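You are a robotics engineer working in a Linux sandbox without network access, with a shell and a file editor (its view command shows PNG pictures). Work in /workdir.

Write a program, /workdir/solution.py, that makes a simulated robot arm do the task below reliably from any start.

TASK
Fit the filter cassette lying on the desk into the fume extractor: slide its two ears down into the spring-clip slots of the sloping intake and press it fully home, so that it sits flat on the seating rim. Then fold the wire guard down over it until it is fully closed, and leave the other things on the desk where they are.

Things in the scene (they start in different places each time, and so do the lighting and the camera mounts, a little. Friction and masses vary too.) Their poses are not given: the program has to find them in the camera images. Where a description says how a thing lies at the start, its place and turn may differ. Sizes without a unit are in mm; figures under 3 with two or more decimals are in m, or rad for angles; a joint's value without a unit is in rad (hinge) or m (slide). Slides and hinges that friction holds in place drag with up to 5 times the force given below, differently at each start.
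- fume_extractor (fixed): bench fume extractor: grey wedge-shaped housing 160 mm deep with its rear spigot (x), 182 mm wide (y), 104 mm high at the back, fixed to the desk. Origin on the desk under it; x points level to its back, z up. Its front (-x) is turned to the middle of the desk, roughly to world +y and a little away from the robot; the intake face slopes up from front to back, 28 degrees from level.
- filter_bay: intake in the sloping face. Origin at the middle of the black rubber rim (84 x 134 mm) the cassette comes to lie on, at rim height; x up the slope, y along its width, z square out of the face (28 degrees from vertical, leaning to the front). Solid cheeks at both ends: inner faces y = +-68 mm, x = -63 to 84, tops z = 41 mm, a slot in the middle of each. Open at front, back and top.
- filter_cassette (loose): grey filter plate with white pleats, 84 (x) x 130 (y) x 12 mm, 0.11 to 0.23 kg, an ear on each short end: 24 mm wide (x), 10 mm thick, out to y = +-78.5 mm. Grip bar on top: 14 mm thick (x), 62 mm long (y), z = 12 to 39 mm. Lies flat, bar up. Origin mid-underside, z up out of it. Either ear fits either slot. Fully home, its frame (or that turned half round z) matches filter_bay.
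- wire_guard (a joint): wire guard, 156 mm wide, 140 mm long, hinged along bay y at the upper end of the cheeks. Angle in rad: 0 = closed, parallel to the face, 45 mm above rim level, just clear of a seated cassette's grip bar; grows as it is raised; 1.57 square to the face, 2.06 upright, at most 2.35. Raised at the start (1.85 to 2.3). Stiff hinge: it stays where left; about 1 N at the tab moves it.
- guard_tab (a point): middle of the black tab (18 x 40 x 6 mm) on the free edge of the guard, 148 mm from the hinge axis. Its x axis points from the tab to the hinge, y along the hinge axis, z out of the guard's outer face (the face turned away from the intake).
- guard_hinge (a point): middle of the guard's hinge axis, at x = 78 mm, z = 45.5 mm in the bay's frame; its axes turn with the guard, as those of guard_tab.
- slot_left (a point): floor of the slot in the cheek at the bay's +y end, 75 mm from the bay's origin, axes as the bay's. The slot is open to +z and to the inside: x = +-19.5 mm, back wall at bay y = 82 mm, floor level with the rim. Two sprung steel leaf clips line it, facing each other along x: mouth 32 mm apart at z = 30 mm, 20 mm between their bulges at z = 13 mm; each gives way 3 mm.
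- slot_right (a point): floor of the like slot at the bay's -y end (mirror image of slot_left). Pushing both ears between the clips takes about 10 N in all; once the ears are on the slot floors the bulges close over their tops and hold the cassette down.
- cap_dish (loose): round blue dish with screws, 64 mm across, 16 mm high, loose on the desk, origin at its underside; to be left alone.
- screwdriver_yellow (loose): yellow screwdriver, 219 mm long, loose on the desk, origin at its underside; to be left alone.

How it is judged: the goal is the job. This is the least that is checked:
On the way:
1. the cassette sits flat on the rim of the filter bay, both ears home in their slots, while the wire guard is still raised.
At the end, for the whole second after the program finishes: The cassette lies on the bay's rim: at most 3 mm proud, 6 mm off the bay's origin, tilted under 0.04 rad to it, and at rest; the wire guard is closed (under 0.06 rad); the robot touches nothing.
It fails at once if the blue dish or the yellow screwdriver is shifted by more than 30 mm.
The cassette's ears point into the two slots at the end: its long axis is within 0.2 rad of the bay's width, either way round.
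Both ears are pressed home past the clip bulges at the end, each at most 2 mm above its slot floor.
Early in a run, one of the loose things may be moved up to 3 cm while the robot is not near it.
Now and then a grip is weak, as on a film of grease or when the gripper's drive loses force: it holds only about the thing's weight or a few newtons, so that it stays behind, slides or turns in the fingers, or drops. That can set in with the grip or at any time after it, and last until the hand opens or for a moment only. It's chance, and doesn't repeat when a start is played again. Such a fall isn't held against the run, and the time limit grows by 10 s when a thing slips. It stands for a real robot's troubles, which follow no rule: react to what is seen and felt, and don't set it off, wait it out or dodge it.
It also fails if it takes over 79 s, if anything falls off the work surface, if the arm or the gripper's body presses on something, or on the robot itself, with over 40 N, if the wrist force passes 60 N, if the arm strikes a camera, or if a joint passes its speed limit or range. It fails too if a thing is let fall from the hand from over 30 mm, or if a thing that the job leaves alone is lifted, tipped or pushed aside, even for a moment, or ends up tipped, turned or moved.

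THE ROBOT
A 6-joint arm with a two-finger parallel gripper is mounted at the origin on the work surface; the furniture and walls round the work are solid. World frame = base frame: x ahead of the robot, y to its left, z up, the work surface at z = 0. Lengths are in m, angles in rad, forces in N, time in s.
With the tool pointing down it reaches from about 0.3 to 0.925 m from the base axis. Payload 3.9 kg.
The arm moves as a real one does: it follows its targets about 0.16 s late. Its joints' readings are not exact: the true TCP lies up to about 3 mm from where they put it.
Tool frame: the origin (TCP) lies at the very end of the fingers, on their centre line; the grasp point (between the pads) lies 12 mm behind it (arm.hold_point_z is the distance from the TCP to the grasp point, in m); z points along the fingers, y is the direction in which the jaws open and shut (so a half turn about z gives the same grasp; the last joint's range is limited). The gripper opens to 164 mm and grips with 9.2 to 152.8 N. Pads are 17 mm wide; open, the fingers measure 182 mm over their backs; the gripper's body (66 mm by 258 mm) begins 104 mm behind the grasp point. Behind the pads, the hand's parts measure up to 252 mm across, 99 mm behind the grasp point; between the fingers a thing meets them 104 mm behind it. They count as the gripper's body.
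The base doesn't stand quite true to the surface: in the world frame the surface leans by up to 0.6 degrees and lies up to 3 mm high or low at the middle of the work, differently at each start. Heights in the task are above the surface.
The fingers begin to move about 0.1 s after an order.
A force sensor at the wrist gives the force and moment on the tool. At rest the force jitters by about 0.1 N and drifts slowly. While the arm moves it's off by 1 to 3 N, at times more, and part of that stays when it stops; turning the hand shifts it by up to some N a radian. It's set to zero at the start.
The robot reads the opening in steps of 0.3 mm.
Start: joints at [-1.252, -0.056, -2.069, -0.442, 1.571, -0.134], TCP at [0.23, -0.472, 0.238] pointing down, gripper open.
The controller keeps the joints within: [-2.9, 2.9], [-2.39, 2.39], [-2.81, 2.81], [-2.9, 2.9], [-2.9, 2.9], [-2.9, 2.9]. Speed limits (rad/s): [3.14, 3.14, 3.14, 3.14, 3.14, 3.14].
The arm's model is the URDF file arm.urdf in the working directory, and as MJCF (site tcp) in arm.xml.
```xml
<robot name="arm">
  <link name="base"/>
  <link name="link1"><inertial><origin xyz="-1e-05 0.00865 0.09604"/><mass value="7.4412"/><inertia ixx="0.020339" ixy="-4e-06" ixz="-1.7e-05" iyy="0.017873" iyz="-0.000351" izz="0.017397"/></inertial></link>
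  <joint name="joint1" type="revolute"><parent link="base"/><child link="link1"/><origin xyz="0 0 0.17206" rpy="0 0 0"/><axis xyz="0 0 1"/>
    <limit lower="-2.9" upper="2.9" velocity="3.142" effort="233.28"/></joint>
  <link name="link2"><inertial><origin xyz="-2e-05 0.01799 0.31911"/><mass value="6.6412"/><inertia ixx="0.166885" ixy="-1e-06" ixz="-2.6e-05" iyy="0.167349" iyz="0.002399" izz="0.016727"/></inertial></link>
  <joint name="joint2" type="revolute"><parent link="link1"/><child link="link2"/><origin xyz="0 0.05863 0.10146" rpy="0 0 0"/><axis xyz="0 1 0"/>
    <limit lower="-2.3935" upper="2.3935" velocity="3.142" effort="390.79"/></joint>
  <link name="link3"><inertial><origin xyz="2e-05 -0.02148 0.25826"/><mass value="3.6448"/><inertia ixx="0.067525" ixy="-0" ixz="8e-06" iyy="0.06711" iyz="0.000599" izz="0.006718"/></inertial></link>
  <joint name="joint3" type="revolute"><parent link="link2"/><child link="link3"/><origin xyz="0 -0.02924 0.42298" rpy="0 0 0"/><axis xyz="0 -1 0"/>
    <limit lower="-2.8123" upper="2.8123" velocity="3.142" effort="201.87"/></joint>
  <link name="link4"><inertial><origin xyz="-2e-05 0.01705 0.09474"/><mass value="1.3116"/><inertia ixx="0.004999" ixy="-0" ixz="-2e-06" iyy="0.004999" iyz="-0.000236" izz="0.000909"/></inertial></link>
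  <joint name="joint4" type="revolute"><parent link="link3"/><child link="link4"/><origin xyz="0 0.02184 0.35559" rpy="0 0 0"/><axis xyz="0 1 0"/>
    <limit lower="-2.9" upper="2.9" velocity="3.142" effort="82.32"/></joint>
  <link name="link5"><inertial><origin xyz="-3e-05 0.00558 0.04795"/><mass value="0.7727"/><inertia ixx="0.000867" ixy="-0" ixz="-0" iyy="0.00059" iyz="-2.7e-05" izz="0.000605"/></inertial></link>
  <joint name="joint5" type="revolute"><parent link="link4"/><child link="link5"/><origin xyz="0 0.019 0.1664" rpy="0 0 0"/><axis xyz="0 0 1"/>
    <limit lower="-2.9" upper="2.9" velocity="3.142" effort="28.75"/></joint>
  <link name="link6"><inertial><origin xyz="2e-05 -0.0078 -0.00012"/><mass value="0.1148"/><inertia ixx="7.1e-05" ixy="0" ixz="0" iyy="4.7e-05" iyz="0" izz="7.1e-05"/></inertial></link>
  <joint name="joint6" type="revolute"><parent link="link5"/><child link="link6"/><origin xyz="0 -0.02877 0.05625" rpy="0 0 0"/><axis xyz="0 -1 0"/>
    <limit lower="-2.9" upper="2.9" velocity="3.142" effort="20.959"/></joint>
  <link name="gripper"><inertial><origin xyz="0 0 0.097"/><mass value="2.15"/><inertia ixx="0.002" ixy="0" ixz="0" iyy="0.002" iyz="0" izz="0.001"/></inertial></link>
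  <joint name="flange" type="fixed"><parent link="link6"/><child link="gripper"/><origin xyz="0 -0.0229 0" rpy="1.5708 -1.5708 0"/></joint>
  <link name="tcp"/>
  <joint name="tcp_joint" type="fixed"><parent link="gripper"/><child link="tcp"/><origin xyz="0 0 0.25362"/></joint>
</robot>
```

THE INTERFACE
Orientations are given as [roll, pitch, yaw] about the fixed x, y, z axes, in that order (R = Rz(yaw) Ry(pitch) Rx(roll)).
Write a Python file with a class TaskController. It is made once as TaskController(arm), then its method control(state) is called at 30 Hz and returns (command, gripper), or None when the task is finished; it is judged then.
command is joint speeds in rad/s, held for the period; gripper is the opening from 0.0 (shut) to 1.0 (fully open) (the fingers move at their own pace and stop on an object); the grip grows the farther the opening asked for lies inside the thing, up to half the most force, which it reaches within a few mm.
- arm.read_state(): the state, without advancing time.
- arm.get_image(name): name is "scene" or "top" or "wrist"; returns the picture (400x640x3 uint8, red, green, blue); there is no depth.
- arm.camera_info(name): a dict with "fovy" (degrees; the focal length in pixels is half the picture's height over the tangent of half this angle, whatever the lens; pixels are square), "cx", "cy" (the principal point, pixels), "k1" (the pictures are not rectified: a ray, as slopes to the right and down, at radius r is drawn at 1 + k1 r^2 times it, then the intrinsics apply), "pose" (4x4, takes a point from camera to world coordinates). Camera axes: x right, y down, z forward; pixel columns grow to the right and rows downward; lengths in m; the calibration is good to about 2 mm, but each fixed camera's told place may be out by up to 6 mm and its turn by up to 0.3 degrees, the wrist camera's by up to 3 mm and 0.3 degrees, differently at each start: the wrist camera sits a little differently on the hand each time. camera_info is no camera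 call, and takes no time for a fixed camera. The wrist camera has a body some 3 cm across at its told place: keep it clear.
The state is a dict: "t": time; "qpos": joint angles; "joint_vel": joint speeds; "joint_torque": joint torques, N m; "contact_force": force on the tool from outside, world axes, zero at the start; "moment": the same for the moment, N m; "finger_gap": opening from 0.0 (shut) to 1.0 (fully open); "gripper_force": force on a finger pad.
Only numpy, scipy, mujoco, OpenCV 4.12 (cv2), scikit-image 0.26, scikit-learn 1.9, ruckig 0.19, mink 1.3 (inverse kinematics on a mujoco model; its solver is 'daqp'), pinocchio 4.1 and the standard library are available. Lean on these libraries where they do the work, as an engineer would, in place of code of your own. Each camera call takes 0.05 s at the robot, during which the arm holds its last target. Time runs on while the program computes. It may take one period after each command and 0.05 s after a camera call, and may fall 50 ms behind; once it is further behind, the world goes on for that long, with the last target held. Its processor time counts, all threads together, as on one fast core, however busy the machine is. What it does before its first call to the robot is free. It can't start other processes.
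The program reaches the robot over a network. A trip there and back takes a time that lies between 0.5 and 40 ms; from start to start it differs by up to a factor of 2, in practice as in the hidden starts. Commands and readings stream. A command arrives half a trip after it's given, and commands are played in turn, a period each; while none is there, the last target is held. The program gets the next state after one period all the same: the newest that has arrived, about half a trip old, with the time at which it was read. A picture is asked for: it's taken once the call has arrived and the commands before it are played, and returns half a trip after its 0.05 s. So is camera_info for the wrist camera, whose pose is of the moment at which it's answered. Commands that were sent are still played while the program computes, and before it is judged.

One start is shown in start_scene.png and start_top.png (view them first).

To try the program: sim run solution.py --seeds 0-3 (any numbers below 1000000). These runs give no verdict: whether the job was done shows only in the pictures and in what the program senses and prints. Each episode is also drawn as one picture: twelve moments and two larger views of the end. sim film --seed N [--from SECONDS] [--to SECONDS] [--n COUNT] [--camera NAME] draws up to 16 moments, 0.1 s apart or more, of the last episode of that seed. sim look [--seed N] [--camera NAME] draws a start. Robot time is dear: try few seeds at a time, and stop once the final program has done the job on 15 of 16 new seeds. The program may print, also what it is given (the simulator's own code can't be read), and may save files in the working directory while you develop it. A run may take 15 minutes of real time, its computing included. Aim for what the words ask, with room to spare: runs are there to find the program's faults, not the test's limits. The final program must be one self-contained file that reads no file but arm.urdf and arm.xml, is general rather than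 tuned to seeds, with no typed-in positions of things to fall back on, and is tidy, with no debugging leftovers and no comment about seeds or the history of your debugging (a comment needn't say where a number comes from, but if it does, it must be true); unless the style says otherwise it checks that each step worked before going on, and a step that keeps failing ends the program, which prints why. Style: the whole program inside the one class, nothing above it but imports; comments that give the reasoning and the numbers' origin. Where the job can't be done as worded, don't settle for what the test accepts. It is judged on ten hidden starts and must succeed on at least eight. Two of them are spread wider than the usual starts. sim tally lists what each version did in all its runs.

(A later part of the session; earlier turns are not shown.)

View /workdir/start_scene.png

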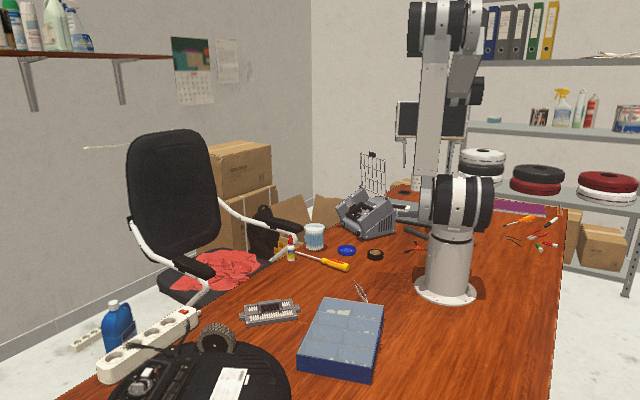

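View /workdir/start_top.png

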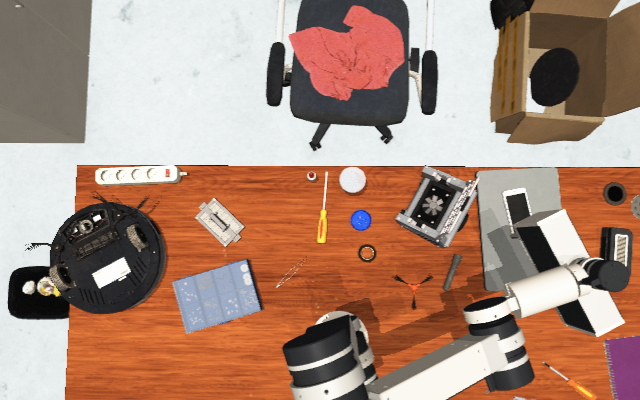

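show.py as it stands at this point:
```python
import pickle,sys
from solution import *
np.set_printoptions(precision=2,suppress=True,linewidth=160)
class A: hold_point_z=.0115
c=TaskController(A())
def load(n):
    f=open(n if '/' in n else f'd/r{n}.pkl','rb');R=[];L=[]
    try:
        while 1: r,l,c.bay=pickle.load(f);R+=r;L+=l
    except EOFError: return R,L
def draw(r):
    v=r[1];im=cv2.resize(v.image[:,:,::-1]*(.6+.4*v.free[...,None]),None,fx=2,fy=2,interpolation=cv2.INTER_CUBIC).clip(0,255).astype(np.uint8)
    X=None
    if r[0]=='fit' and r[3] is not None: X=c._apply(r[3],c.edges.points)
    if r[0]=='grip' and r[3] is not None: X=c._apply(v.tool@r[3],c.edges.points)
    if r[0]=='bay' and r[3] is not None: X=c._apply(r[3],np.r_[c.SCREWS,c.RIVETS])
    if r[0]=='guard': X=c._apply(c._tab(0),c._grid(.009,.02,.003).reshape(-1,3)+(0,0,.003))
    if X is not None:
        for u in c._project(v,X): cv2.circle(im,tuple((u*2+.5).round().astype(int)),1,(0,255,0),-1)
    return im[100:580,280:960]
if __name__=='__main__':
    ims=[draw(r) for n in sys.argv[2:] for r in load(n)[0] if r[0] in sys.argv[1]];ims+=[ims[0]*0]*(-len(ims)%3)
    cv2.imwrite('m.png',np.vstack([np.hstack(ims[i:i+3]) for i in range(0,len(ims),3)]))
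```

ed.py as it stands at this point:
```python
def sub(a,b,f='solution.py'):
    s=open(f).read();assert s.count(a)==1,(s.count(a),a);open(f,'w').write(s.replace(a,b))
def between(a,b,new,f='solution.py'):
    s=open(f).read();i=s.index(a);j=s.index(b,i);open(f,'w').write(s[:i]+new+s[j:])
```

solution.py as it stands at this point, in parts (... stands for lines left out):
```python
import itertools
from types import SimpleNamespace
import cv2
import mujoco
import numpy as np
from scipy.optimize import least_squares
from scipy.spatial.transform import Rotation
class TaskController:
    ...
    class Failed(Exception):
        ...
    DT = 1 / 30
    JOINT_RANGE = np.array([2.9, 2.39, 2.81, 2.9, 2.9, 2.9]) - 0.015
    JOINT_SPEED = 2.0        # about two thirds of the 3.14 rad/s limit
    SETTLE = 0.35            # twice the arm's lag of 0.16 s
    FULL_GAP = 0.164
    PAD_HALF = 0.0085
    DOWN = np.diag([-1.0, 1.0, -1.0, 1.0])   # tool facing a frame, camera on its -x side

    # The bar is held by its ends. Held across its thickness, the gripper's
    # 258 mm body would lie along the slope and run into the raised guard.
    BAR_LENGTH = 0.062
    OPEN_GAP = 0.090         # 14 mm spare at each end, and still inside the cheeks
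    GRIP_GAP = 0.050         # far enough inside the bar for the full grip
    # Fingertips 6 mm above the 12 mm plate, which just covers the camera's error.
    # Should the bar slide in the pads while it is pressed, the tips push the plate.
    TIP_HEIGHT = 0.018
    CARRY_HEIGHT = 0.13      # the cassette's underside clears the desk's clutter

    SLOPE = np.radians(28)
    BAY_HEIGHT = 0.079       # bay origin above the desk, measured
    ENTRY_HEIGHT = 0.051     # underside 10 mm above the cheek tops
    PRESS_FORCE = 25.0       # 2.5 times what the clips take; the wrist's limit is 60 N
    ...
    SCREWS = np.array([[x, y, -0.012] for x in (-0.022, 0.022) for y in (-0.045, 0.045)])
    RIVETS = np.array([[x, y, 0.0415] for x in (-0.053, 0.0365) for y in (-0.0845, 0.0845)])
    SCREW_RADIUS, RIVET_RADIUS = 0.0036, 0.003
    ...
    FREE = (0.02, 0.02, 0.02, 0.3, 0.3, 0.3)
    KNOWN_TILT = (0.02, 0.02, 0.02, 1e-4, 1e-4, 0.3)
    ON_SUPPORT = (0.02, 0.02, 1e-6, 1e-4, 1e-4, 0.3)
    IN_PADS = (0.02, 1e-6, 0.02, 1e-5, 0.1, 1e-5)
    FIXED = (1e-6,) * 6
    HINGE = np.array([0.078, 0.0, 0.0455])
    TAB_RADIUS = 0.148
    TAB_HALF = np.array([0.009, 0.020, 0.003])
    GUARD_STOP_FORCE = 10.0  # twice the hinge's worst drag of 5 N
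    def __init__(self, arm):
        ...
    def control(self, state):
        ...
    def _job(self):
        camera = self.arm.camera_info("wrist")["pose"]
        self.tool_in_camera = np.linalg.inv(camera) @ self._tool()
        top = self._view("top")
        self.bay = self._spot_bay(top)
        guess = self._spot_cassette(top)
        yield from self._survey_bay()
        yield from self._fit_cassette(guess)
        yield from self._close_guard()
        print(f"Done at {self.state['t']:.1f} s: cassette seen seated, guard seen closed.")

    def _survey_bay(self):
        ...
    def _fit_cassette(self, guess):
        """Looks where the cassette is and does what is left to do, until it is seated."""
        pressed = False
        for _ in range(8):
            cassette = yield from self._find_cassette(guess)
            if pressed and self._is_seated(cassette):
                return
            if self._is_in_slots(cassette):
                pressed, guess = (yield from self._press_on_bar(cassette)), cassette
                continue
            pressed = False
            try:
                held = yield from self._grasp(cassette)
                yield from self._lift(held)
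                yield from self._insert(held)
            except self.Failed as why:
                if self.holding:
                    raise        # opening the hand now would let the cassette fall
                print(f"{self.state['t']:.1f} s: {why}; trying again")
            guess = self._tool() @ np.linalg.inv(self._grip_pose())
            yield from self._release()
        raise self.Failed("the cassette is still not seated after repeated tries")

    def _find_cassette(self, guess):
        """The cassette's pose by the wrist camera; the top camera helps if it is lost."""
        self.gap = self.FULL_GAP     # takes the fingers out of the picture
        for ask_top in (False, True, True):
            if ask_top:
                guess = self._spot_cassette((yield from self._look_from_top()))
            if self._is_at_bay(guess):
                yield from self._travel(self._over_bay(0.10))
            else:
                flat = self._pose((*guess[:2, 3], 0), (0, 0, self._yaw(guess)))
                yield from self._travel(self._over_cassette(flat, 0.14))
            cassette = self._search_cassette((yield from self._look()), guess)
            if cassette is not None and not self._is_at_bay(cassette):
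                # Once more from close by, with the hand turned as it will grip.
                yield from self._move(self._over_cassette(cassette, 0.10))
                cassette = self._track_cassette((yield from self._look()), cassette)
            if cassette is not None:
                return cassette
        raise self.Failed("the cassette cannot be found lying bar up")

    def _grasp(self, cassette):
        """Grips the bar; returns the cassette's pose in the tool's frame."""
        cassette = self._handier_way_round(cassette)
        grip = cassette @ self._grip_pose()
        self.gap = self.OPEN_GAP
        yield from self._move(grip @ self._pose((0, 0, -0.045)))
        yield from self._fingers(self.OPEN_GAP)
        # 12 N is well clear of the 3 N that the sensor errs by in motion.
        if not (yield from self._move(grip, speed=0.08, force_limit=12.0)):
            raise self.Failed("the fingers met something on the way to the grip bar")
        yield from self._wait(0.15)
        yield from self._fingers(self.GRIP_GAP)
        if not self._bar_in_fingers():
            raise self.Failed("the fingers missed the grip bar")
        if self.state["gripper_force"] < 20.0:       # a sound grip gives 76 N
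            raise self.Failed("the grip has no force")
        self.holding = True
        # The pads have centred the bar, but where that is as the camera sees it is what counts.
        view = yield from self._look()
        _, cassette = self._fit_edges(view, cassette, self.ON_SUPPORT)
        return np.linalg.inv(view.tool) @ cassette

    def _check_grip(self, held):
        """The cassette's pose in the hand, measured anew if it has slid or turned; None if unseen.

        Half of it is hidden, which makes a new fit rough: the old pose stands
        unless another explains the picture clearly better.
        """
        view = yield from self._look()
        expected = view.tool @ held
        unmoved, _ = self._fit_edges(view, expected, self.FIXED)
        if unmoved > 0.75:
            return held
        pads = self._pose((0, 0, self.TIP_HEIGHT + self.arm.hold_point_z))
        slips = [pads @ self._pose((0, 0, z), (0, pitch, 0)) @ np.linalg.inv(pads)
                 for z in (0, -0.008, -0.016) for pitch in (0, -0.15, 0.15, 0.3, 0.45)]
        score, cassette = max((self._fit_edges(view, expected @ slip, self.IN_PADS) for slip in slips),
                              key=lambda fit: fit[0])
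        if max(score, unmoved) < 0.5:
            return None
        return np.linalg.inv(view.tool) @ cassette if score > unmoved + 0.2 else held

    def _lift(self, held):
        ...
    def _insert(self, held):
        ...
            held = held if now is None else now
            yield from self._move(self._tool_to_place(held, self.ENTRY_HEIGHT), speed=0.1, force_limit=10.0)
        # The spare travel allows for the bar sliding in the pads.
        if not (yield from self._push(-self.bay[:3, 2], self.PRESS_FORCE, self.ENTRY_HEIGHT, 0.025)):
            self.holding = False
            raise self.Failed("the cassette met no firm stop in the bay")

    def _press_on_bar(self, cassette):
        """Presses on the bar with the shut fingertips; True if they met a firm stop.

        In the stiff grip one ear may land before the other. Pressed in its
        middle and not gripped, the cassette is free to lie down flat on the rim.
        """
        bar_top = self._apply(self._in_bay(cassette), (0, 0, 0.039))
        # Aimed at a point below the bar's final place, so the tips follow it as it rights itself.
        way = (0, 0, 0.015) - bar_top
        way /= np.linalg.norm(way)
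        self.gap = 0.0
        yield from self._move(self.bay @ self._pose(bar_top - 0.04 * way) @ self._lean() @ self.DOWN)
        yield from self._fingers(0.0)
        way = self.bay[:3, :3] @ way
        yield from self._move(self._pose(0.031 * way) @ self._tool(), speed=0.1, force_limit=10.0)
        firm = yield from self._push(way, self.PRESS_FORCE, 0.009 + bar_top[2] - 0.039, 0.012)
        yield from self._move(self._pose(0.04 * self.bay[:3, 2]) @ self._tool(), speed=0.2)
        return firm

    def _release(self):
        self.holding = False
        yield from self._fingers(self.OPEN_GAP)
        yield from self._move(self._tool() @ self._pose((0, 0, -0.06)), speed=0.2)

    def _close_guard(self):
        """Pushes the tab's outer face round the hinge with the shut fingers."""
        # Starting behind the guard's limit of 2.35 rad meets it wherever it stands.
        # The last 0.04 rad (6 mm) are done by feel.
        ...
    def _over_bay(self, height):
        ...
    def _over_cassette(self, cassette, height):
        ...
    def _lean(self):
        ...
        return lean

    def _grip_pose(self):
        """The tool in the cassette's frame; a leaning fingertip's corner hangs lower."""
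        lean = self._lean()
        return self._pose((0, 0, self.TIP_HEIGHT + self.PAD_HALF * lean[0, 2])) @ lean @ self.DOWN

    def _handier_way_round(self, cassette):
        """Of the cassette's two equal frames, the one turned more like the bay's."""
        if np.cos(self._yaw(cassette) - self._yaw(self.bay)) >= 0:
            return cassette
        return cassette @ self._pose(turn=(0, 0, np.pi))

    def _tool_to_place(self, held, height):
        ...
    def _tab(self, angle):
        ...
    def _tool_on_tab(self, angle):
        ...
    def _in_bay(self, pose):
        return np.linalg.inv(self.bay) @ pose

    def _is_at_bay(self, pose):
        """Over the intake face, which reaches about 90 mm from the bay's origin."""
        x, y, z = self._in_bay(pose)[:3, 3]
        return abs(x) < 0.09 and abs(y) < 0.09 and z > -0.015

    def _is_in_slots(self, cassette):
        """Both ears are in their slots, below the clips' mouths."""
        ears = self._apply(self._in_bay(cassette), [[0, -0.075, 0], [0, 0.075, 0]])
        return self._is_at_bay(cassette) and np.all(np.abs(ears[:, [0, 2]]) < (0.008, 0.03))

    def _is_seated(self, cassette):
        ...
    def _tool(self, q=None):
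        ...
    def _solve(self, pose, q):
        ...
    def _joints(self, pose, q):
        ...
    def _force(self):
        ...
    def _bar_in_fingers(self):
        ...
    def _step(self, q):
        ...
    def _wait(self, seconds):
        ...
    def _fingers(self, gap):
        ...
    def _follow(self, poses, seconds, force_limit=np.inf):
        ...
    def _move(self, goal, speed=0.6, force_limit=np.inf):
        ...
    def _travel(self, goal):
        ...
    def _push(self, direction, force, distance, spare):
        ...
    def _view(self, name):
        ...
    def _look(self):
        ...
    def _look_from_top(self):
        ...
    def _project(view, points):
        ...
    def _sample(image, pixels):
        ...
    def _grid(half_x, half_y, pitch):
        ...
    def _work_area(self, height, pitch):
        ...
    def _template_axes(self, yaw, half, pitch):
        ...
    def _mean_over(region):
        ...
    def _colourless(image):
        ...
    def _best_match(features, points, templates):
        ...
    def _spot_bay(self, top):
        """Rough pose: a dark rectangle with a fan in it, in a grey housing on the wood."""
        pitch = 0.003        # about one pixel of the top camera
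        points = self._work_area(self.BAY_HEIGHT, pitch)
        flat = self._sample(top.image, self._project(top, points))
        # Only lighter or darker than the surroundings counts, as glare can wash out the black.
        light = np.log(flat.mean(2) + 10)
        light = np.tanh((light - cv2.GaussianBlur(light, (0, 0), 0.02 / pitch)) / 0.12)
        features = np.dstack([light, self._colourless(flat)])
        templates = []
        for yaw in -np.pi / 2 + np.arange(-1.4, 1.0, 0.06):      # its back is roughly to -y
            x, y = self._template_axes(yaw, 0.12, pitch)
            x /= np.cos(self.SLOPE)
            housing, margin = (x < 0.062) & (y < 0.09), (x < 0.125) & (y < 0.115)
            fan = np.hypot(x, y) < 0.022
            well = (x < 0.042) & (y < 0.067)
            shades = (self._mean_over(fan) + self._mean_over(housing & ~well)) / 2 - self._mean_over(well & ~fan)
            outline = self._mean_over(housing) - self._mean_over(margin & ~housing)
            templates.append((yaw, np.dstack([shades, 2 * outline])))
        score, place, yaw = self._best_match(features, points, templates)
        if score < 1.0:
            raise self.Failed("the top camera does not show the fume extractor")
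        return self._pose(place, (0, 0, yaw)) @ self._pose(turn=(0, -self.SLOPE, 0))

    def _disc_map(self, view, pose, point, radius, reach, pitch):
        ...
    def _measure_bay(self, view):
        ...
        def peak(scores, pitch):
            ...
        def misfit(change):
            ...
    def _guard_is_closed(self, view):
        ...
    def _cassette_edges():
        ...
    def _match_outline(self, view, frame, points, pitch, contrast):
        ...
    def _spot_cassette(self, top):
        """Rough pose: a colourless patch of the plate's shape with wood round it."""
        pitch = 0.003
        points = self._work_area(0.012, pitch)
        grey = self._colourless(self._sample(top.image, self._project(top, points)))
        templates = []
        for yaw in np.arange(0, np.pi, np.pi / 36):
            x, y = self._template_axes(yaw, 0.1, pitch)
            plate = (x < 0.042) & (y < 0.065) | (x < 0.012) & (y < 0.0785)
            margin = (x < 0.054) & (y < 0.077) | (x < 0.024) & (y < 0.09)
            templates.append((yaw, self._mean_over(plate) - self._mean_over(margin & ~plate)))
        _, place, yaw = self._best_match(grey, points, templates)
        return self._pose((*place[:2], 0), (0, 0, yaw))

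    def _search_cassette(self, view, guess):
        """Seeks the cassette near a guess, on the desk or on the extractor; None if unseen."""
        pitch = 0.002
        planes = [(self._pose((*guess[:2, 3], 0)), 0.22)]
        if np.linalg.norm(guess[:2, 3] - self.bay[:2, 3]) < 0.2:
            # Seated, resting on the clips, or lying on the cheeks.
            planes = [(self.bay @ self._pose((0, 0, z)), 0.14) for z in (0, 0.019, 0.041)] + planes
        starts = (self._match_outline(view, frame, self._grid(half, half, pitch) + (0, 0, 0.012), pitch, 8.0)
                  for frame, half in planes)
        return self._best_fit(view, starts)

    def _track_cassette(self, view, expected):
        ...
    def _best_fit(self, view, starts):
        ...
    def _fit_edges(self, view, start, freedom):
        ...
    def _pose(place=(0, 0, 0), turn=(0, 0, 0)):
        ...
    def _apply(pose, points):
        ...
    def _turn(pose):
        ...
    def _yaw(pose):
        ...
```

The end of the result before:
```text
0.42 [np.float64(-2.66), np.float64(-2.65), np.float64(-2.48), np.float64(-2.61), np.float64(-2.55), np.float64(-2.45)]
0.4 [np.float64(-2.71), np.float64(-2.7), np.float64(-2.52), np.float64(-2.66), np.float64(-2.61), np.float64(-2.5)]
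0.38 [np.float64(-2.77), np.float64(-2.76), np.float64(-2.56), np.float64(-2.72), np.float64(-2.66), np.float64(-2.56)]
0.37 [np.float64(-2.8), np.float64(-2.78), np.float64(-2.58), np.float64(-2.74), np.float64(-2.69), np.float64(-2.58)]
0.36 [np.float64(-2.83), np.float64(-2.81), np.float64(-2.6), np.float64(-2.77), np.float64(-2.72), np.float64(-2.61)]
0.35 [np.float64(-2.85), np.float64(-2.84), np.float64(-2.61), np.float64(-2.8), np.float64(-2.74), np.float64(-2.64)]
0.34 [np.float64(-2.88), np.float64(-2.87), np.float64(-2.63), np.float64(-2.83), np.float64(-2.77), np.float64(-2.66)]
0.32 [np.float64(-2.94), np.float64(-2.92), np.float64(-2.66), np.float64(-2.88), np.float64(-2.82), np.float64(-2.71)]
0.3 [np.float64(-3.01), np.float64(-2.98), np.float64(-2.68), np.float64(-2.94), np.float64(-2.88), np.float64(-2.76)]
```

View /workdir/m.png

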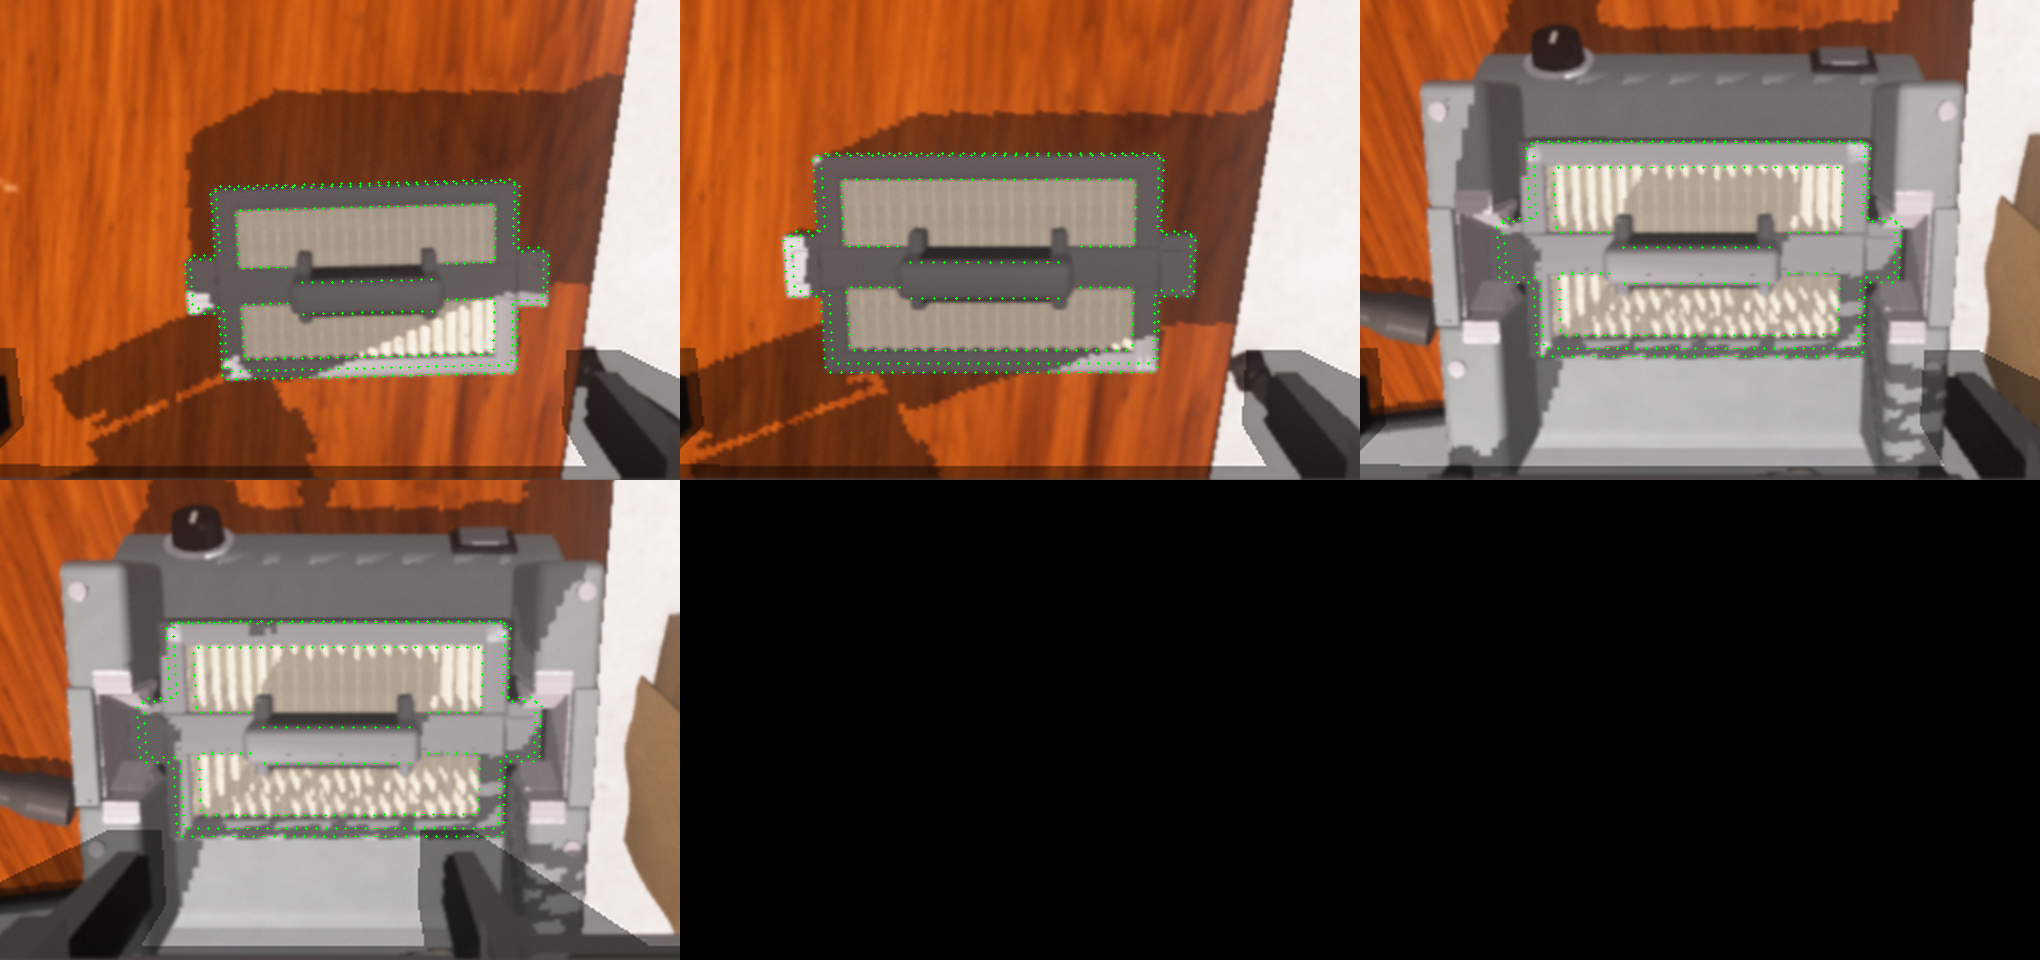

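```bash
cd /workdir; cat > t6.py <<'E'
from show import *
import glob
E0=c.edges;k=~(np.abs(np.abs(E0.points[:,1])-.055)<1e-6);E1=SimpleNamespace(points=E0.points[k],along=E0.along[k],outward=E0.outward[k])
for n in sorted(glob.glob('d/r*.pkl')):
    R,L=load(n)
    for E in E0,E1:
        c.edges=E;o=[]
        for r in R:
            if r[0]=='fit':
                p=c._best_fit(r[1],r[2]);s=c._fit_edges(r[1],p,c.FIXED)[0];o.append('%s%5.1f(%.2f)'%(('B',c._in_bay(p)[2,3]*1e3,s) if c._is_at_bay(p) else ('d',p[2,3]*1e3,s)))
        print(n,*o)
E
python3 t6.py
```

```text
d/r0290.pkl d -7.8(0.99) d -6.6(0.94) B -2.8(0.93) B -2.8(0.86)
d/r0290.pkl d -7.8(0.98) d -6.6(0.94) B -3.8(0.95) B -5.0(0.91)
d/r1014.pkl d -1.9(0.93) d -0.9(0.80) B  0.0(0.89)
d/r1014.pkl d -1.9(0.95) d -1.4(0.83) B -0.1(0.88)
d/r2716.pkl d  0.6(0.86) d  1.1(0.93)
d/r2716.pkl d  0.6(0.84) d  1.0(0.92)
d/r3119.pkl d -0.3(0.97) d -0.0(0.98)
d/r3119.pkl d -0.6(0.97) d -0.2(0.98)
d/r3686.pkl d -0.0(0.87) d -0.3(0.87) B -1.2(0.86) B -1.2(0.90) B -2.1(0.82)
d/r3686.pkl d  0.3(0.83) d -0.2(0.86) B -1.0(0.85) B -0.8(0.88) B -2.4(0.80)
d/r4950.pkl d -0.3(0.88) d -0.8(0.88) B -3.0(0.78) B -2.8(0.78) B -2.9(0.76) B -3.0(0.79) B -2.7(0.79) B -3.3(0.81) B -2.8(0.80)
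d/r4950.pkl d -0.5(0.87) d -1.1(0.87) B -3.5(0.83) B -3.3(0.79) B -4.0(0.85) B -3.3(0.78) B -3.2(0.78) B -3.6(0.78) B -3.4(0.81)
d/r6860.pkl d  1.1(0.74) d  1.2(0.88)
d/r6860.pkl d  1.3(0.71) d  1.3(0.88)
d/r7415.pkl d -1.3(1.00) d -0.7(0.85)
d/r7415.pkl d -1.3(1.00) d -0.7(0.83)
d/r7678.pkl d -2.0(0.94) d -2.1(0.94) B -8.3(0.82) B -8.5(0.83)
d/r7678.pkl d -2.0(0.93) d -2.2(0.94) B -7.2(0.83) B -7.1(0.85)
d/r8076.pkl d  2.6(0.92) d  1.8(0.93)
d/r8076.pkl d  2.8(0.91) d  2.0(0.91)
d/r8712.pkl d -1.6(0.95) d -1.5(0.80) B -2.6(0.78) B -3.5(0.71)
d/r8712.pkl d -1.7(0.94) d -1.6(0.78) B -2.8(0.77) B -3.5(0.70)
```

```bash
cd /workdir; sed -i 's/k=~(np.abs(np.abs(E0.points\[:,1\])-.055)<1e-6)/k=E0.points[:,2]>0/' t6.py; python3 t6.py | awk 'NR%2==0'
```

```text
d/r0290.pkl d -7.1(0.92) d -6.1(0.92) B -2.5(0.96) B -3.3(0.87)
d/r1014.pkl d -1.2(0.94) d -0.7(0.90) B  0.1(0.88)
d/r2716.pkl d  0.9(0.94) d  1.3(0.93)
d/r3119.pkl d  0.1(0.99) d  0.2(0.98)
d/r3686.pkl d  0.5(0.94) d  0.1(0.86) B -1.9(0.89) B -2.0(0.84) B -1.9(0.87)
d/r4950.pkl d -0.1(0.91) d -0.5(0.99) B -2.3(0.88) B -2.4(0.90) B -2.5(0.89) B -2.6(0.91) B -2.3(0.90) B -2.7(0.91) B -2.6(0.91)
d/r6860.pkl d  1.3(0.86) d  1.3(0.91)
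d/r7415.pkl d -1.3(1.00) d -0.8(0.91)
d/r7678.pkl d -1.7(0.96) d -1.9(0.94) B -7.0(0.79) B -6.1(0.80)
d/r8076.pkl d  2.4(0.92) d  2.3(0.95)
d/r8712.pkl d -1.4(0.95) d -1.0(0.90) B -2.3(0.84) B -3.1(0.79)
```

```bash
cd /workdir; python3 - <<'E'
from ed import *
between('    def _press_on_bar','    def _release','''    def _press_on_bar(self, cassette):
        """Presses on the bar with the shut fingertips; True if they stop at its home height.

        In the stiff grip one ear may land before the other. Pressed in its
        middle and not gripped, the cassette is free to lie down flat on the rim.
        """
        bar_top = self._apply(self._in_bay(cassette), (0, 0, self.BAR_TOP))
        bar_top[2] = max(bar_top[2], self.BAR_TOP)       # it cannot be lower than home
        # Aimed 24 mm below the bar's final place, so the tips follow it as it rights itself.
        way = (0, 0, self.BAR_TOP - 0.024) - bar_top
        way /= np.linalg.norm(way)
        self.gap = 0.0
        yield from self._move(self.bay @ self._pose(bar_top - 0.04 * way) @ self._lean() @ self.DOWN)
        yield from self._fingers(0.0)
        way = self.bay[:3, :3] @ way
        yield from self._move(self._pose(0.031 * way) @ self._tool(), speed=0.1, force_limit=10.0)
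        firm = yield from self._push(way, self.PRESS_FORCE, 0.009 + bar_top[2] - self.BAR_TOP, 0.012)
        proud = self._in_bay(self._tool(self.state["qpos"]))[2, 3] - self.BAR_TOP
        yield from self._move(self._pose(0.04 * self.bay[:3, 2]) @ self._tool(), speed=0.2)
        # The camera's mount may put the bay 3 mm out; one caught ear lifts the bar 6.5 mm.
        return firm and proud < 0.005 + self.PAD_HALF * self._lean()[0, 2]

''')
sub("    BAR_LENGTH = 0.062\n","    BAR_LENGTH, BAR_TOP = 0.062, 0.039\n")
sub('''            pressed = False
            try:''','''            pressed = False
            if self._is_too_near(cassette):
                guess = yield from self._slide_outwards(cassette)
                continue
            try:''')
sub('''    def _grasp(self''','''    def _slide_outwards(self, cassette):
        """Pushes the cassette by its bar 30 mm away from the base; returns where it should be."""
        out = np.r_[cassette[:2, 3], 0] / np.hypot(*cassette[:2, 3])
        # How far from the middle the fingertips (10 mm in radius) meet the 14 x 62 mm bar.
        contact = np.min(np.array([0.017, 0.041]) / (np.abs(out @ cassette[:3, :2]) + 1e-9))
        # Leaning 0.3 rad outwards, the hand reaches the desk inside 0.3 m from the base.
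        tool = self._pose(turn=0.3 * np.cross((0, 0, 1), out)) @ self._tool()
        tool[:3, 3] = self._apply(cassette, (0, 0, 0.022)) - (contact + 0.018) * out
        yield from self._fingers(0.0)
        yield from self._move(self._pose((0, 0, 0.035)) @ tool)
        if (yield from self._move(tool, speed=0.08, force_limit=12.0)):
            yield from self._move(self._pose(0.045 * out) @ tool, speed=0.06, force_limit=10.0)
        yield from self._move(self._pose((0, 0, 0.05) - 0.005 * out) @ self._tool(), speed=0.2)
        return self._pose(0.03 * out) @ cassette

    def _grasp(self''')
sub('''    def _is_in_slots''','''    def _is_too_near(self, cassette):
        """On the desk, gripping within about 0.37 m of the base overfolds the elbow."""
        grip = self._handier_way_round(cassette) @ self._grip_pose()
        return not self._is_at_bay(cassette) and abs(self._solve(grip, self.q)[2]) > self.JOINT_RANGE[2] - 0.005

    def _is_in_slots''')
E
cat > inj_near.py <<'E'
    once=True
    def _is_too_near(s,c):
        r=s.once;s.once=False;return r or super()._is_too_near(c)
    k=0
    def _step(s,q):
        if s.holding and s.k==0 and s._is_at_bay(s._tool()) and s._in_bay(s._tool())[2,3]<.062: s.gap=.066;s.k=1
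        if 0<s.k<20:
            s.k+=1
            if s.k==14 and s.holding: s.gap=s.GRIP_GAP
        yield from super()._step(q)
E
python3 mkdev.py inj_near.py; mv dev.py inj.py; sim run inj.py --seeds 19 | grep -v '\] bay'
cat > inj_stay.py <<'E'
    k=0;miss=1
    def _lift(s,h):
        if s.k==0: s.gap=.0655;s.k=1
        yield from super()._lift(h)
    def _search_cassette(s,v,g):
        if s.k==1 and s.miss: s.miss=0;return None
        return super()._search_cassette(v,g)
    def _lean(s): return s._pose(turn=(0,.2,0))
E
python3 mkdev.py inj_stay.py; mv dev.py inj.py; sim run inj.py --seeds 16 | grep -v '\] bay'
```

```text
seed 19: stopped at 39.23 s: the force at the wrist passed 60 N (39.23 s, 2.27 s of it while the program computed)
  peaks (forces smoothed over 0.04 s; joint_speed as a share of its limit): {'wrist_N': 72.35, 'joint_speed': 0.61}
  printed:
    d/r3119.pkl
      [7.1] fit n=2 best 0.98 last 0.98 world [ 350.6  354.    -0.3    0.    -0.  3037.2]
      [8.2] fit n=2 best 0.98 last 0.98 world [ 350.5  354.2   -0.2    0.    -0.  3038.8]
      [13.8] fit n=2 best 0.97 last 0.97 world [ 371.4  373.6    0.5    0.    -0.  3047.7]
      [14.8] fit n=2 best 0.93 last 0.93 world [ 371.5  373.7    0.1    0.    -0.  3048.9]
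      [18.4] grip unmoved 0.95 best 0.95 [  0.9  -0.7 -18.2   0.6  -0.5  -1.5] gf 76 
      [21.8] grip unmoved 0.77 best 0.77 [  0.9  -0.7 -18.2   0.6  -0.5  -1.5] gf 76 
      [23.1] grip unmoved 0.74 best 0.78 [  0.9  -0.7 -18.2   0.6  -0.5  -1.5] gf 76 
    25.0 s: the cassette slipped out of the fingers; trying again
      [26.7] fit n=20 best 0.63 last 0.61 bay [-1.7 -4.8 23.7 -0.  -0.  -2. ]
      [32.2] push True [-2.3 -2.4 56.4] [-2.5 -5.6 22. ]
      [33.3] fit n=19 best 0.59 last 0.39
seed 19 drawn, picture: /workdir/pics/film_17_19.png
1 run
seed 16: ran (59.93 s, 1.31 s of it while the program computed)
  peaks (forces smoothed over 0.04 s; joint_speed as a share of its limit): {'wrist_N': 22.38, 'joint_speed': 0.42}
  printed:
    d/r6860.pkl
      [6.4] fit n=2 best 0.80 last 0.75 world [ 386.8  212.4    1.    -0.     0.  1866.4]
      [7.4] fit n=2 best 0.88 last 0.88 world [ 386.9  212.5    1.2   -0.     0.  1867. ]
      [11.0] grip unmoved 0.23 best 0.99 [   7.9    0.2  -38.6   -0.8 -219.3   -1.4] gf 0 MOVED
    11.4 s: the cassette shifted in the fingers as it was lifted; trying again
      [18.4] fit n=2 best 0.95 last 0.95 world [ 387.   212.4    0.3   -0.     0.  1866.7]
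      [19.4] fit n=2 best 0.95 last 0.95 world [ 387.3  212.9    0.9   -0.     0.  1867.6]
      [23.0] grip unmoved 0.90 best 0.90 [   3.8    0.2  -19.6   -0.8 -199.9   -1.5] gf 76 
      [25.8] grip unmoved 0.61 best 0.94 [   4.2    0.2  -24.    -0.8 -204.3   -1.5] gf 76 MOVED
      [27.2] grip unmoved 0.87 best 0.87 [   4.2    0.2  -24.    -0.8 -204.3   -1.5] gf 76 
      [36.2] push True [ 0.6  0.5 23.2] [-1.1 -4.3 22.7]
      [37.8] fit n=2 best 0.82 last 0.80 bay [ 0.7  0.9 -1.2  0.  -0.   3.7]
      [44.0] push True [ 0.8  1.2 38.3] [ 0.4 -4.  22.5]
      [45.2] fit n=2 best 0.84 last 0.84 bay [ 1.1  0.8 -2.1 -0.  -0.  -1.5]
      [57.1] push True [-69.5   0.3  50.5] [ 1.  -3.8  9. ]
    Done at 58.5 s: cassette seen seated, guard seen closed.
    q3min -2.62
seed 16 drawn, picture: /workdir/pics/film_18_16.png
1 run
```

```bash
cd /workdir; python3 show.py fit,grip 3119; sim film --seed 19 --from 24 --to 39.2 --n 16 --camera wrist; python3 - <<'E'
from show import *
R,L=load('3119')
for st,q,g,h in L[-60::6]: print(round(st['t'],2),c._tool(q)[:3,3]*1e3,st['contact_force'])
print(c.bay)
R,L=load('6860')
print([(round(st['t'],1),round(st['gripper_force'])) for st,q,g,h in L[::3] if 23<st['t']<26])
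E
```

View /workdir/m.png

```text
picture: /workdir/pics/part_1_19.png
36.34 [ 76.19 441.72 259.99] [-1.73 -0.63 -0.35]
36.54 [ 76.19 441.72 259.99] [-0.15 -0.42 -0.13]
36.81 [ 79.43 441.15 259.99] [-0.22 -0.43 -0.04]
37.01 [117.72 432.51 259.99] [-2.38 -0.07  0.65]
37.21 [209.5  396.27 259.99] [-3.58  1.58  0.37]
37.41 [328.42 305.06 259.99] [-2.57  1.55 -0.24]
37.61 [419.59 157.69 259.99] [ 2.27  3.71 -3.41]
37.81 [448.24  -1.12 259.99] [ 1.7  -1.53 -1.37]
38.01 [ 432.45 -117.94  259.99] [ 1.28 -2.77 -0.4 ]
38.21 [ 413.51 -173.01  259.99] [-0.91 -4.73  1.31]
[[-0.47  0.85  0.25  0.41]
 [-0.75 -0.53  0.39 -0.21]
 [ 0.46  0.    0.89  0.08]
 [ 0.    0.    0.    1.  ]]
[(23.2, 76), (23.3, 76), (23.4, 76), (23.5, 76), (23.6, 76), (23.7, 76), (23.8, 76), (23.9, 76), (24.0, 76), (24.1, 76), (24.2, 76), (24.3, 76), (24.4, 15), (24.5, 76), (24.6, 76), (24.7, 76), (24.8, 76), (24.9, 76), (25.0, 76), (25.1, 76), (25.2, 76), (25.3, 76), (25.4, 76), (25.5, 76), (25.6, 76), (25.7, 76), (25.8, 76)]
```

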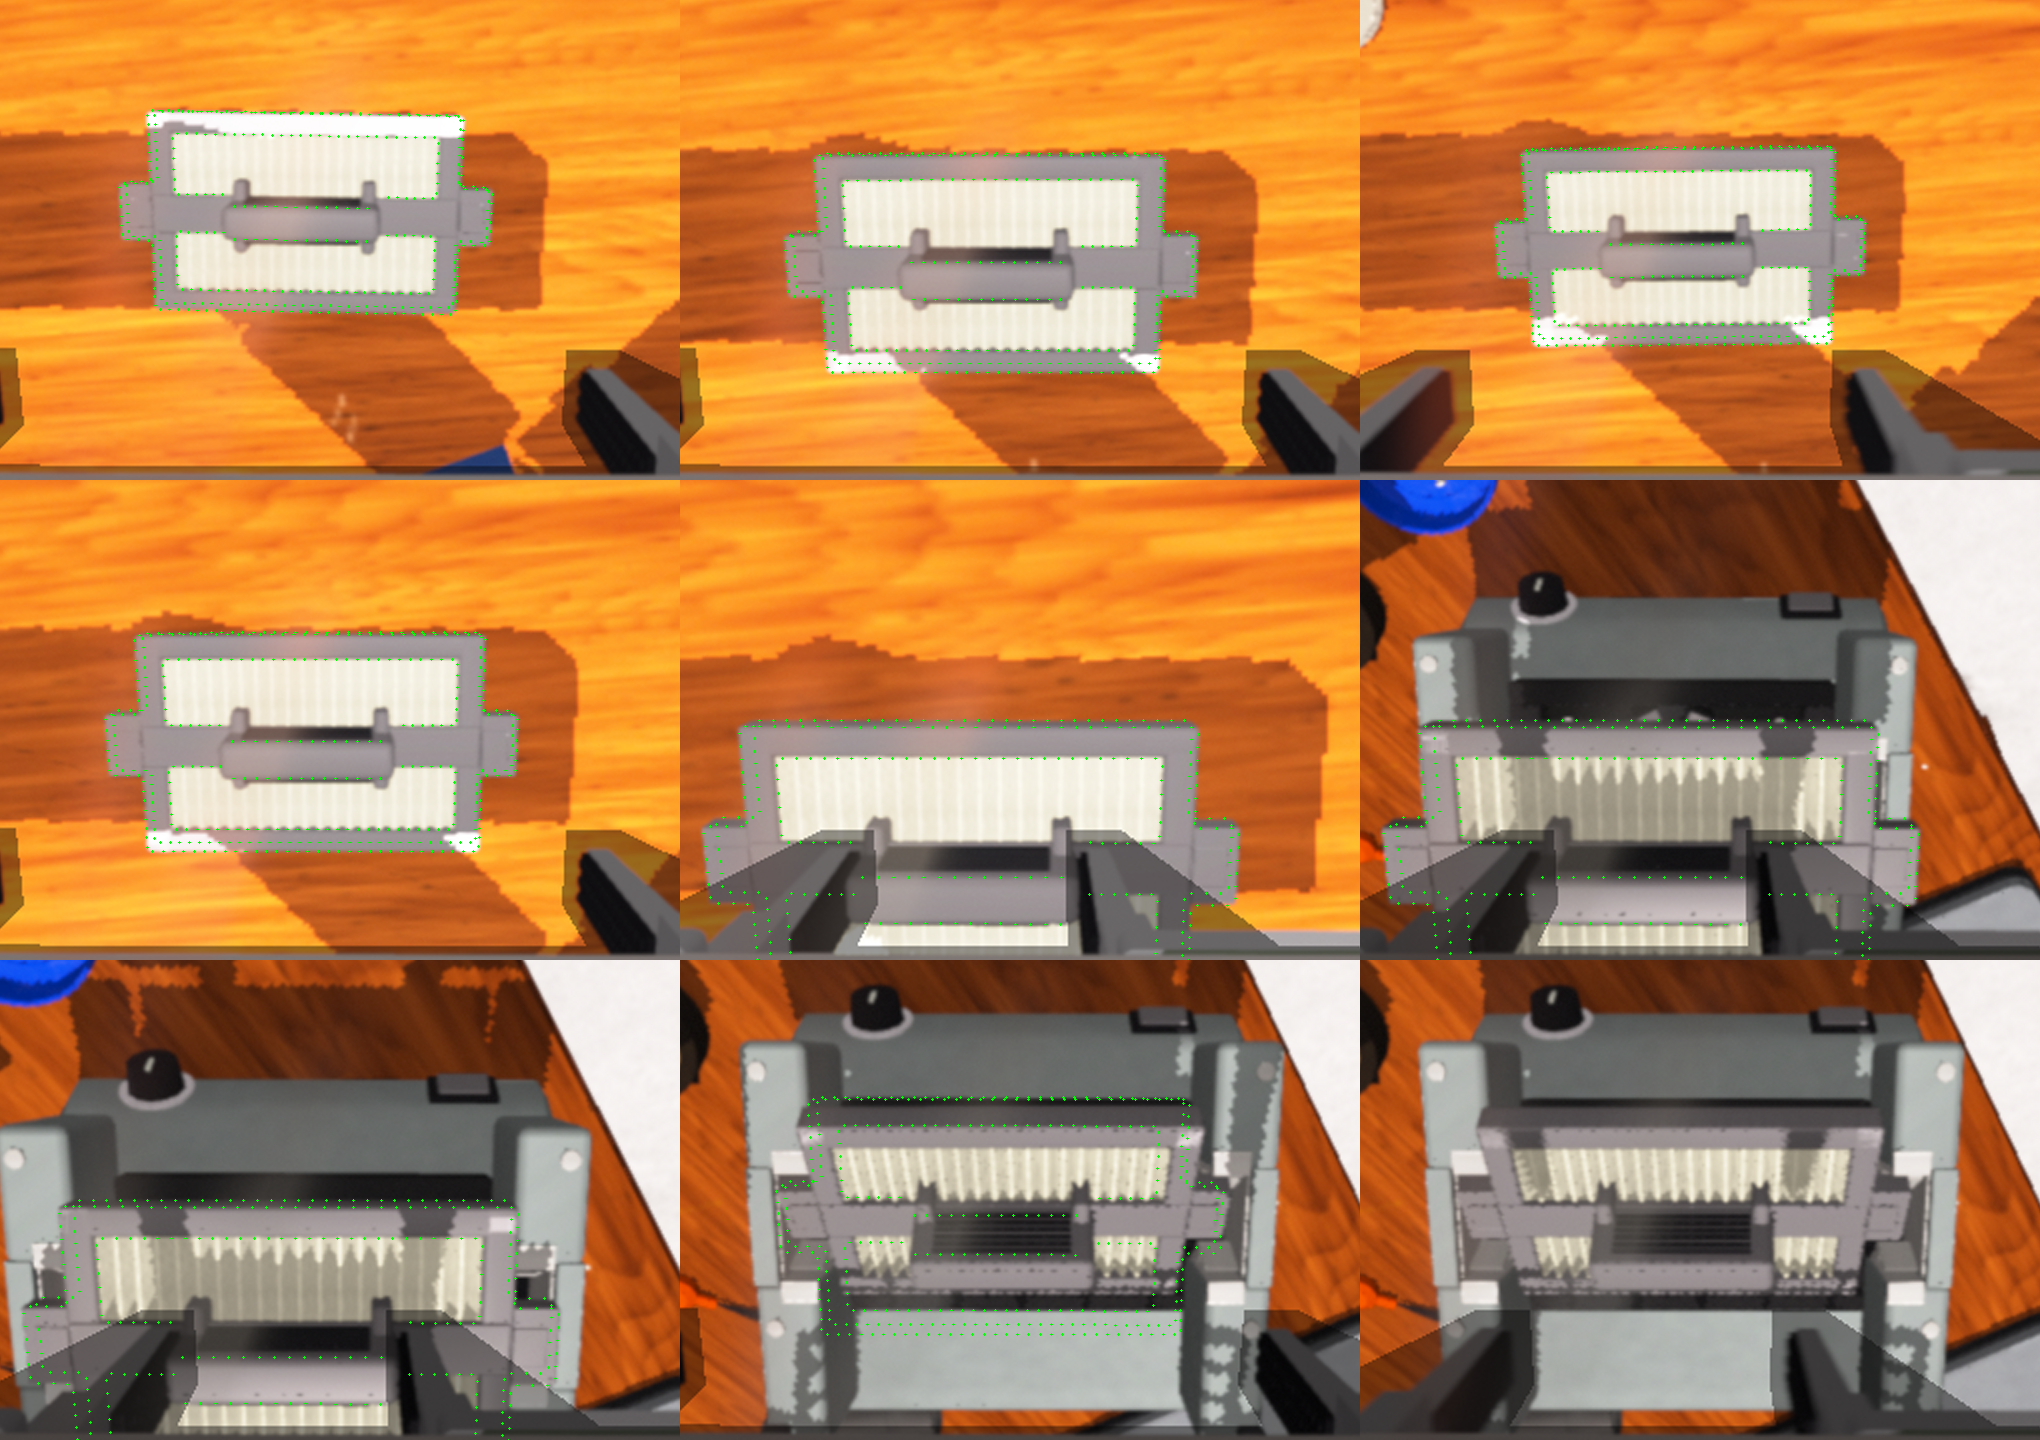

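```bash
cd /workdir; python3 - <<'E'
from ed import *
sub('''            # Seated, resting on the clips, or lying on the cheeks.
            planes = [(self.bay @ self._pose((0, 0, z)), 0.14) for z in (0, 0.019, 0.041)] + planes
''','''            # Height and tip angle: seated, on the clips or on the cheeks; then
            # tipped about the ears, with a long side (42 mm out) on the rim.
            rests = [(0, 0), (0.019, 0), (0.041, 0)]
            rests += [(0.042 * abs(np.sin(tip)), tip) for tip in (0.55, -0.55, 0.3, -0.3, 0.8, -0.8)]
            planes = [(self.bay @ self._pose((0, 0, z), (0, tip, 0)), 0.13) for z, tip in rests] + planes
''')
sub('''        _, place, yaw = self._best_match(grey, points, templates)
        return self._pose((*place[:2], 0), (0, 0, yaw))
''','''        score, place, yaw = self._best_match(grey, points, templates)
        # In sample pictures the cassette scored 0.8 or more and nothing else 0.5.
        return self._pose((*place[:2], 0), (0, 0, yaw)) if score > 0.55 else None
''')
sub("with wood round it.","with wood round it; None if unseen.")
sub("        if score < 1.0:\n","        if score < 1.5:      # it scored over 2 in sample pictures\n")
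sub('''        guess = self._spot_cassette(top)
''','''        guess = self._spot_cassette(top)
        if guess is None:
            raise self.Failed("the top camera does not show the cassette")
''')
between('        for ask_top in','            cassette = self._search','''        for attempt in range(3):
            if attempt == 2:
                guess = self._spot_cassette((yield from self._look_from_top()))
                if guess is None:
                    break
            # The second look is from farther off, for a wider view and other shadows.
            farther = 0.06 if attempt == 1 else 0.0
            if self._is_at_bay(guess):
                yield from self._travel(self._over_bay(0.10 + farther))
            else:
                flat = self._pose((*guess[:2, 3], 0), (0, 0, self._yaw(guess)))
                yield from self._travel(self._over_cassette(flat, 0.14 + farther))
''')
sub('''                pressed, guess = (yield from self._press_on_bar(cassette)), cassette
''','''                if abs(self._in_bay(cassette)[0, 2]) > 0.15:
                    yield from self._level(cassette)
                else:
                    pressed = yield from self._press_on_bar(cassette)
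                guess = cassette
''')
between('''        self.gap = 0.0
        yield from self._move(self.bay @ self._pose(bar_top''','        # The camera\'s mount may','''        firm, height = yield from self._poke(bar_top, way, bar_top[2] - self.BAR_TOP, 0.012)
''')
sub("return firm and proud < 0.005","return firm and height < self.BAR_TOP + 0.005")
sub('''    def _press_on_bar''','''    def _poke(self, point, way, depth, spare):
        """Presses with the shut fingertips on a point that should give by `depth` along `way`.

        All in the bay's frame. Returns whether they met a firm stop, and their last height.
        """
        self.gap = 0.0
        yield from self._move(self.bay @ self._pose(point - 0.04 * way) @ self._lean() @ self.DOWN)
        yield from self._fingers(0.0)
        way, short = self.bay[:3, :3] @ way, 0.009       # three times the camera's error
        yield from self._move(self._pose((0.04 - short) * way) @ self._tool(), speed=0.1, force_limit=10.0)
        firm = yield from self._push(way, self.PRESS_FORCE, short + depth, spare)
        height = self._in_bay(self._tool(self.state["qpos"]))[2, 3]
        yield from self._move(self._pose(0.04 * self.bay[:3, 2]) @ self._tool(), speed=0.2)
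        return firm, height

    def _level(self, cassette):
        """Pushes down the raised long side of a cassette that has tipped about its ears."""
        sides = self._apply(self._in_bay(cassette), [[-0.042, 0, 0.012], [0.042, 0, 0.012]])
        x, _, z = sides[sides[:, 2].argmax()]
        # Level on the clips, which narrow to the ears' width 19 mm up, its top is at 31 mm.
        yield from self._poke(np.array([np.sign(x) * 0.033, 0, z]), np.array([0, 0, -1.0]),
                              max(z - 0.029, 0.005), 0.0)

    def _press_on_bar''')
sub("Presses on the bar with the shut fingertips; True if they stop at its home height.","Presses on the bar; True if it stops firmly at its home height.")
sub('''        grip = cassette @ self._grip_pose()
        self.gap''','''        grip = cassette @ self._grip_pose()
        if self._is_at_bay(cassette):
            # Here the hand must not follow a tipped cassette, or it would meet the guard.
            tip = np.arcsin(self._in_bay(cassette)[0, 2])
            grip = cassette @ self._about_pads(0, -tip) @ self._grip_pose()
        self.gap''')
between("        pads = self._pose((0, 0, self.TIP","        score, cassette = max","""        slips = [self._about_pads(z, tip) for z in (0, -0.008, -0.016) for tip in (0, -0.15, 0.15, 0.3, 0.45)]
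""")
sub('''    def _handier_way_round''','''    def _about_pads(self, slide, tip):
        """A slide along the cassette's z and a turn about the line between the pads."""
        pads = self._pose((0, 0, self.TIP_HEIGHT + self.arm.hold_point_z))
        return pads @ self._pose((0, 0, slide), (0, tip, 0)) @ np.linalg.inv(pads)

    def _handier_way_round''')
sub('''        """Both ears are in their slots, below the clips' mouths."""
        ears = self._apply(self._in_bay(cassette), [[0, -0.075, 0], [0, 0.075, 0]])''','''        """The middles of both ears are in their slots, below the cheek tops."""
        ears = self._apply(self._in_bay(cassette), [[0, -0.075, 0.005], [0, 0.075, 0.005]])''')
sub("(0.008, 0.03))","(0.009, 0.039))")
E
python3 - <<'E'
from show import *
import time
R,L=load('3119')
of=c._fit_edges
def fe(*a):
    r=of(*a);print('%.2f'%r[0],end=' ');return r
c._fit_edges=fe
for r in R[-2:]:
    t=time.time();p=c._in_bay(c._handier_way_round(c._search_cassette(r[1],c.bay)));print(p[:3,3]*1e3,c._turn(p),time.time()-t)
E
sed -i '1,3d' inj_near.py; python3 mkdev.py inj_near.py; mv dev.py inj.py; sim run inj.py --seeds 19 | grep -v '\] bay'
```

```text
0.45 0.63 0.56 0.76 0.71 [-6.35 -3.42 23.27] [-0.    0.55 -0.  ] 0.32342028617858887
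0.49 0.50 0.57 0.76 0.71 [-6.08 -3.5  23.02] [-0.    0.55 -0.  ] 0.31796765327453613
seed 19: ran (49.39 s, 2.01 s of it while the program computed)
  peaks (forces smoothed over 0.04 s; joint_speed as a share of its limit): {'wrist_N': 30.22, 'joint_speed': 0.58}
  printed:
    d/r3119.pkl
      [7.2] fit n=2 best 0.98 last 0.98 world [ 350.6  354.    -0.3    0.    -0.  3037.4]
      [8.2] fit n=2 best 0.98 last 0.98 world [ 350.6  354.2   -0.1    0.    -0.  3038.3]
      [11.8] grip unmoved 0.92 best 0.92 [  1.   -0.7 -18.2   0.5  -0.6  -0.2] gf 76 
      [15.1] grip unmoved 0.84 best 0.84 [  1.   -0.7 -18.2   0.5  -0.6  -0.2] gf 76 
      [16.5] grip unmoved 0.79 best 0.79 [  1.   -0.7 -18.2   0.5  -0.6  -0.2] gf 76 
    18.2 s: the cassette slipped out of the fingers; trying again
      [19.9] fit n=26 best 0.74 last 0.73 bay [ -6.   -3.1  22.1   0.5 550.    1.8]
      [28.2] push False [-33.7   0.   29.6] [-1.8 -0.3  2.2]
      [29.4] fit n=1 best 0.79 last 0.79 bay [-0.5 -2.8 10.9 -4.4 94.6 -2.2]
      [34.8] push True [ 2.4 -1.6 40.4] [  5.2 -12.5  24.2]
      [35.9] fit n=2 best 0.82 last 0.74 bay [ 0.2 -2.5 -1.5 -0.  -0.  -2.5]
      [46.4] push True [-69.7   0.3  52.9] [ 1.3 -3.5  9.1]
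    Done at 48.0 s: cassette seen seated, guard seen closed.
    q3min -2.45
seed 19 drawn, picture: /workdir/pics/film_19_19.png
1 run
```

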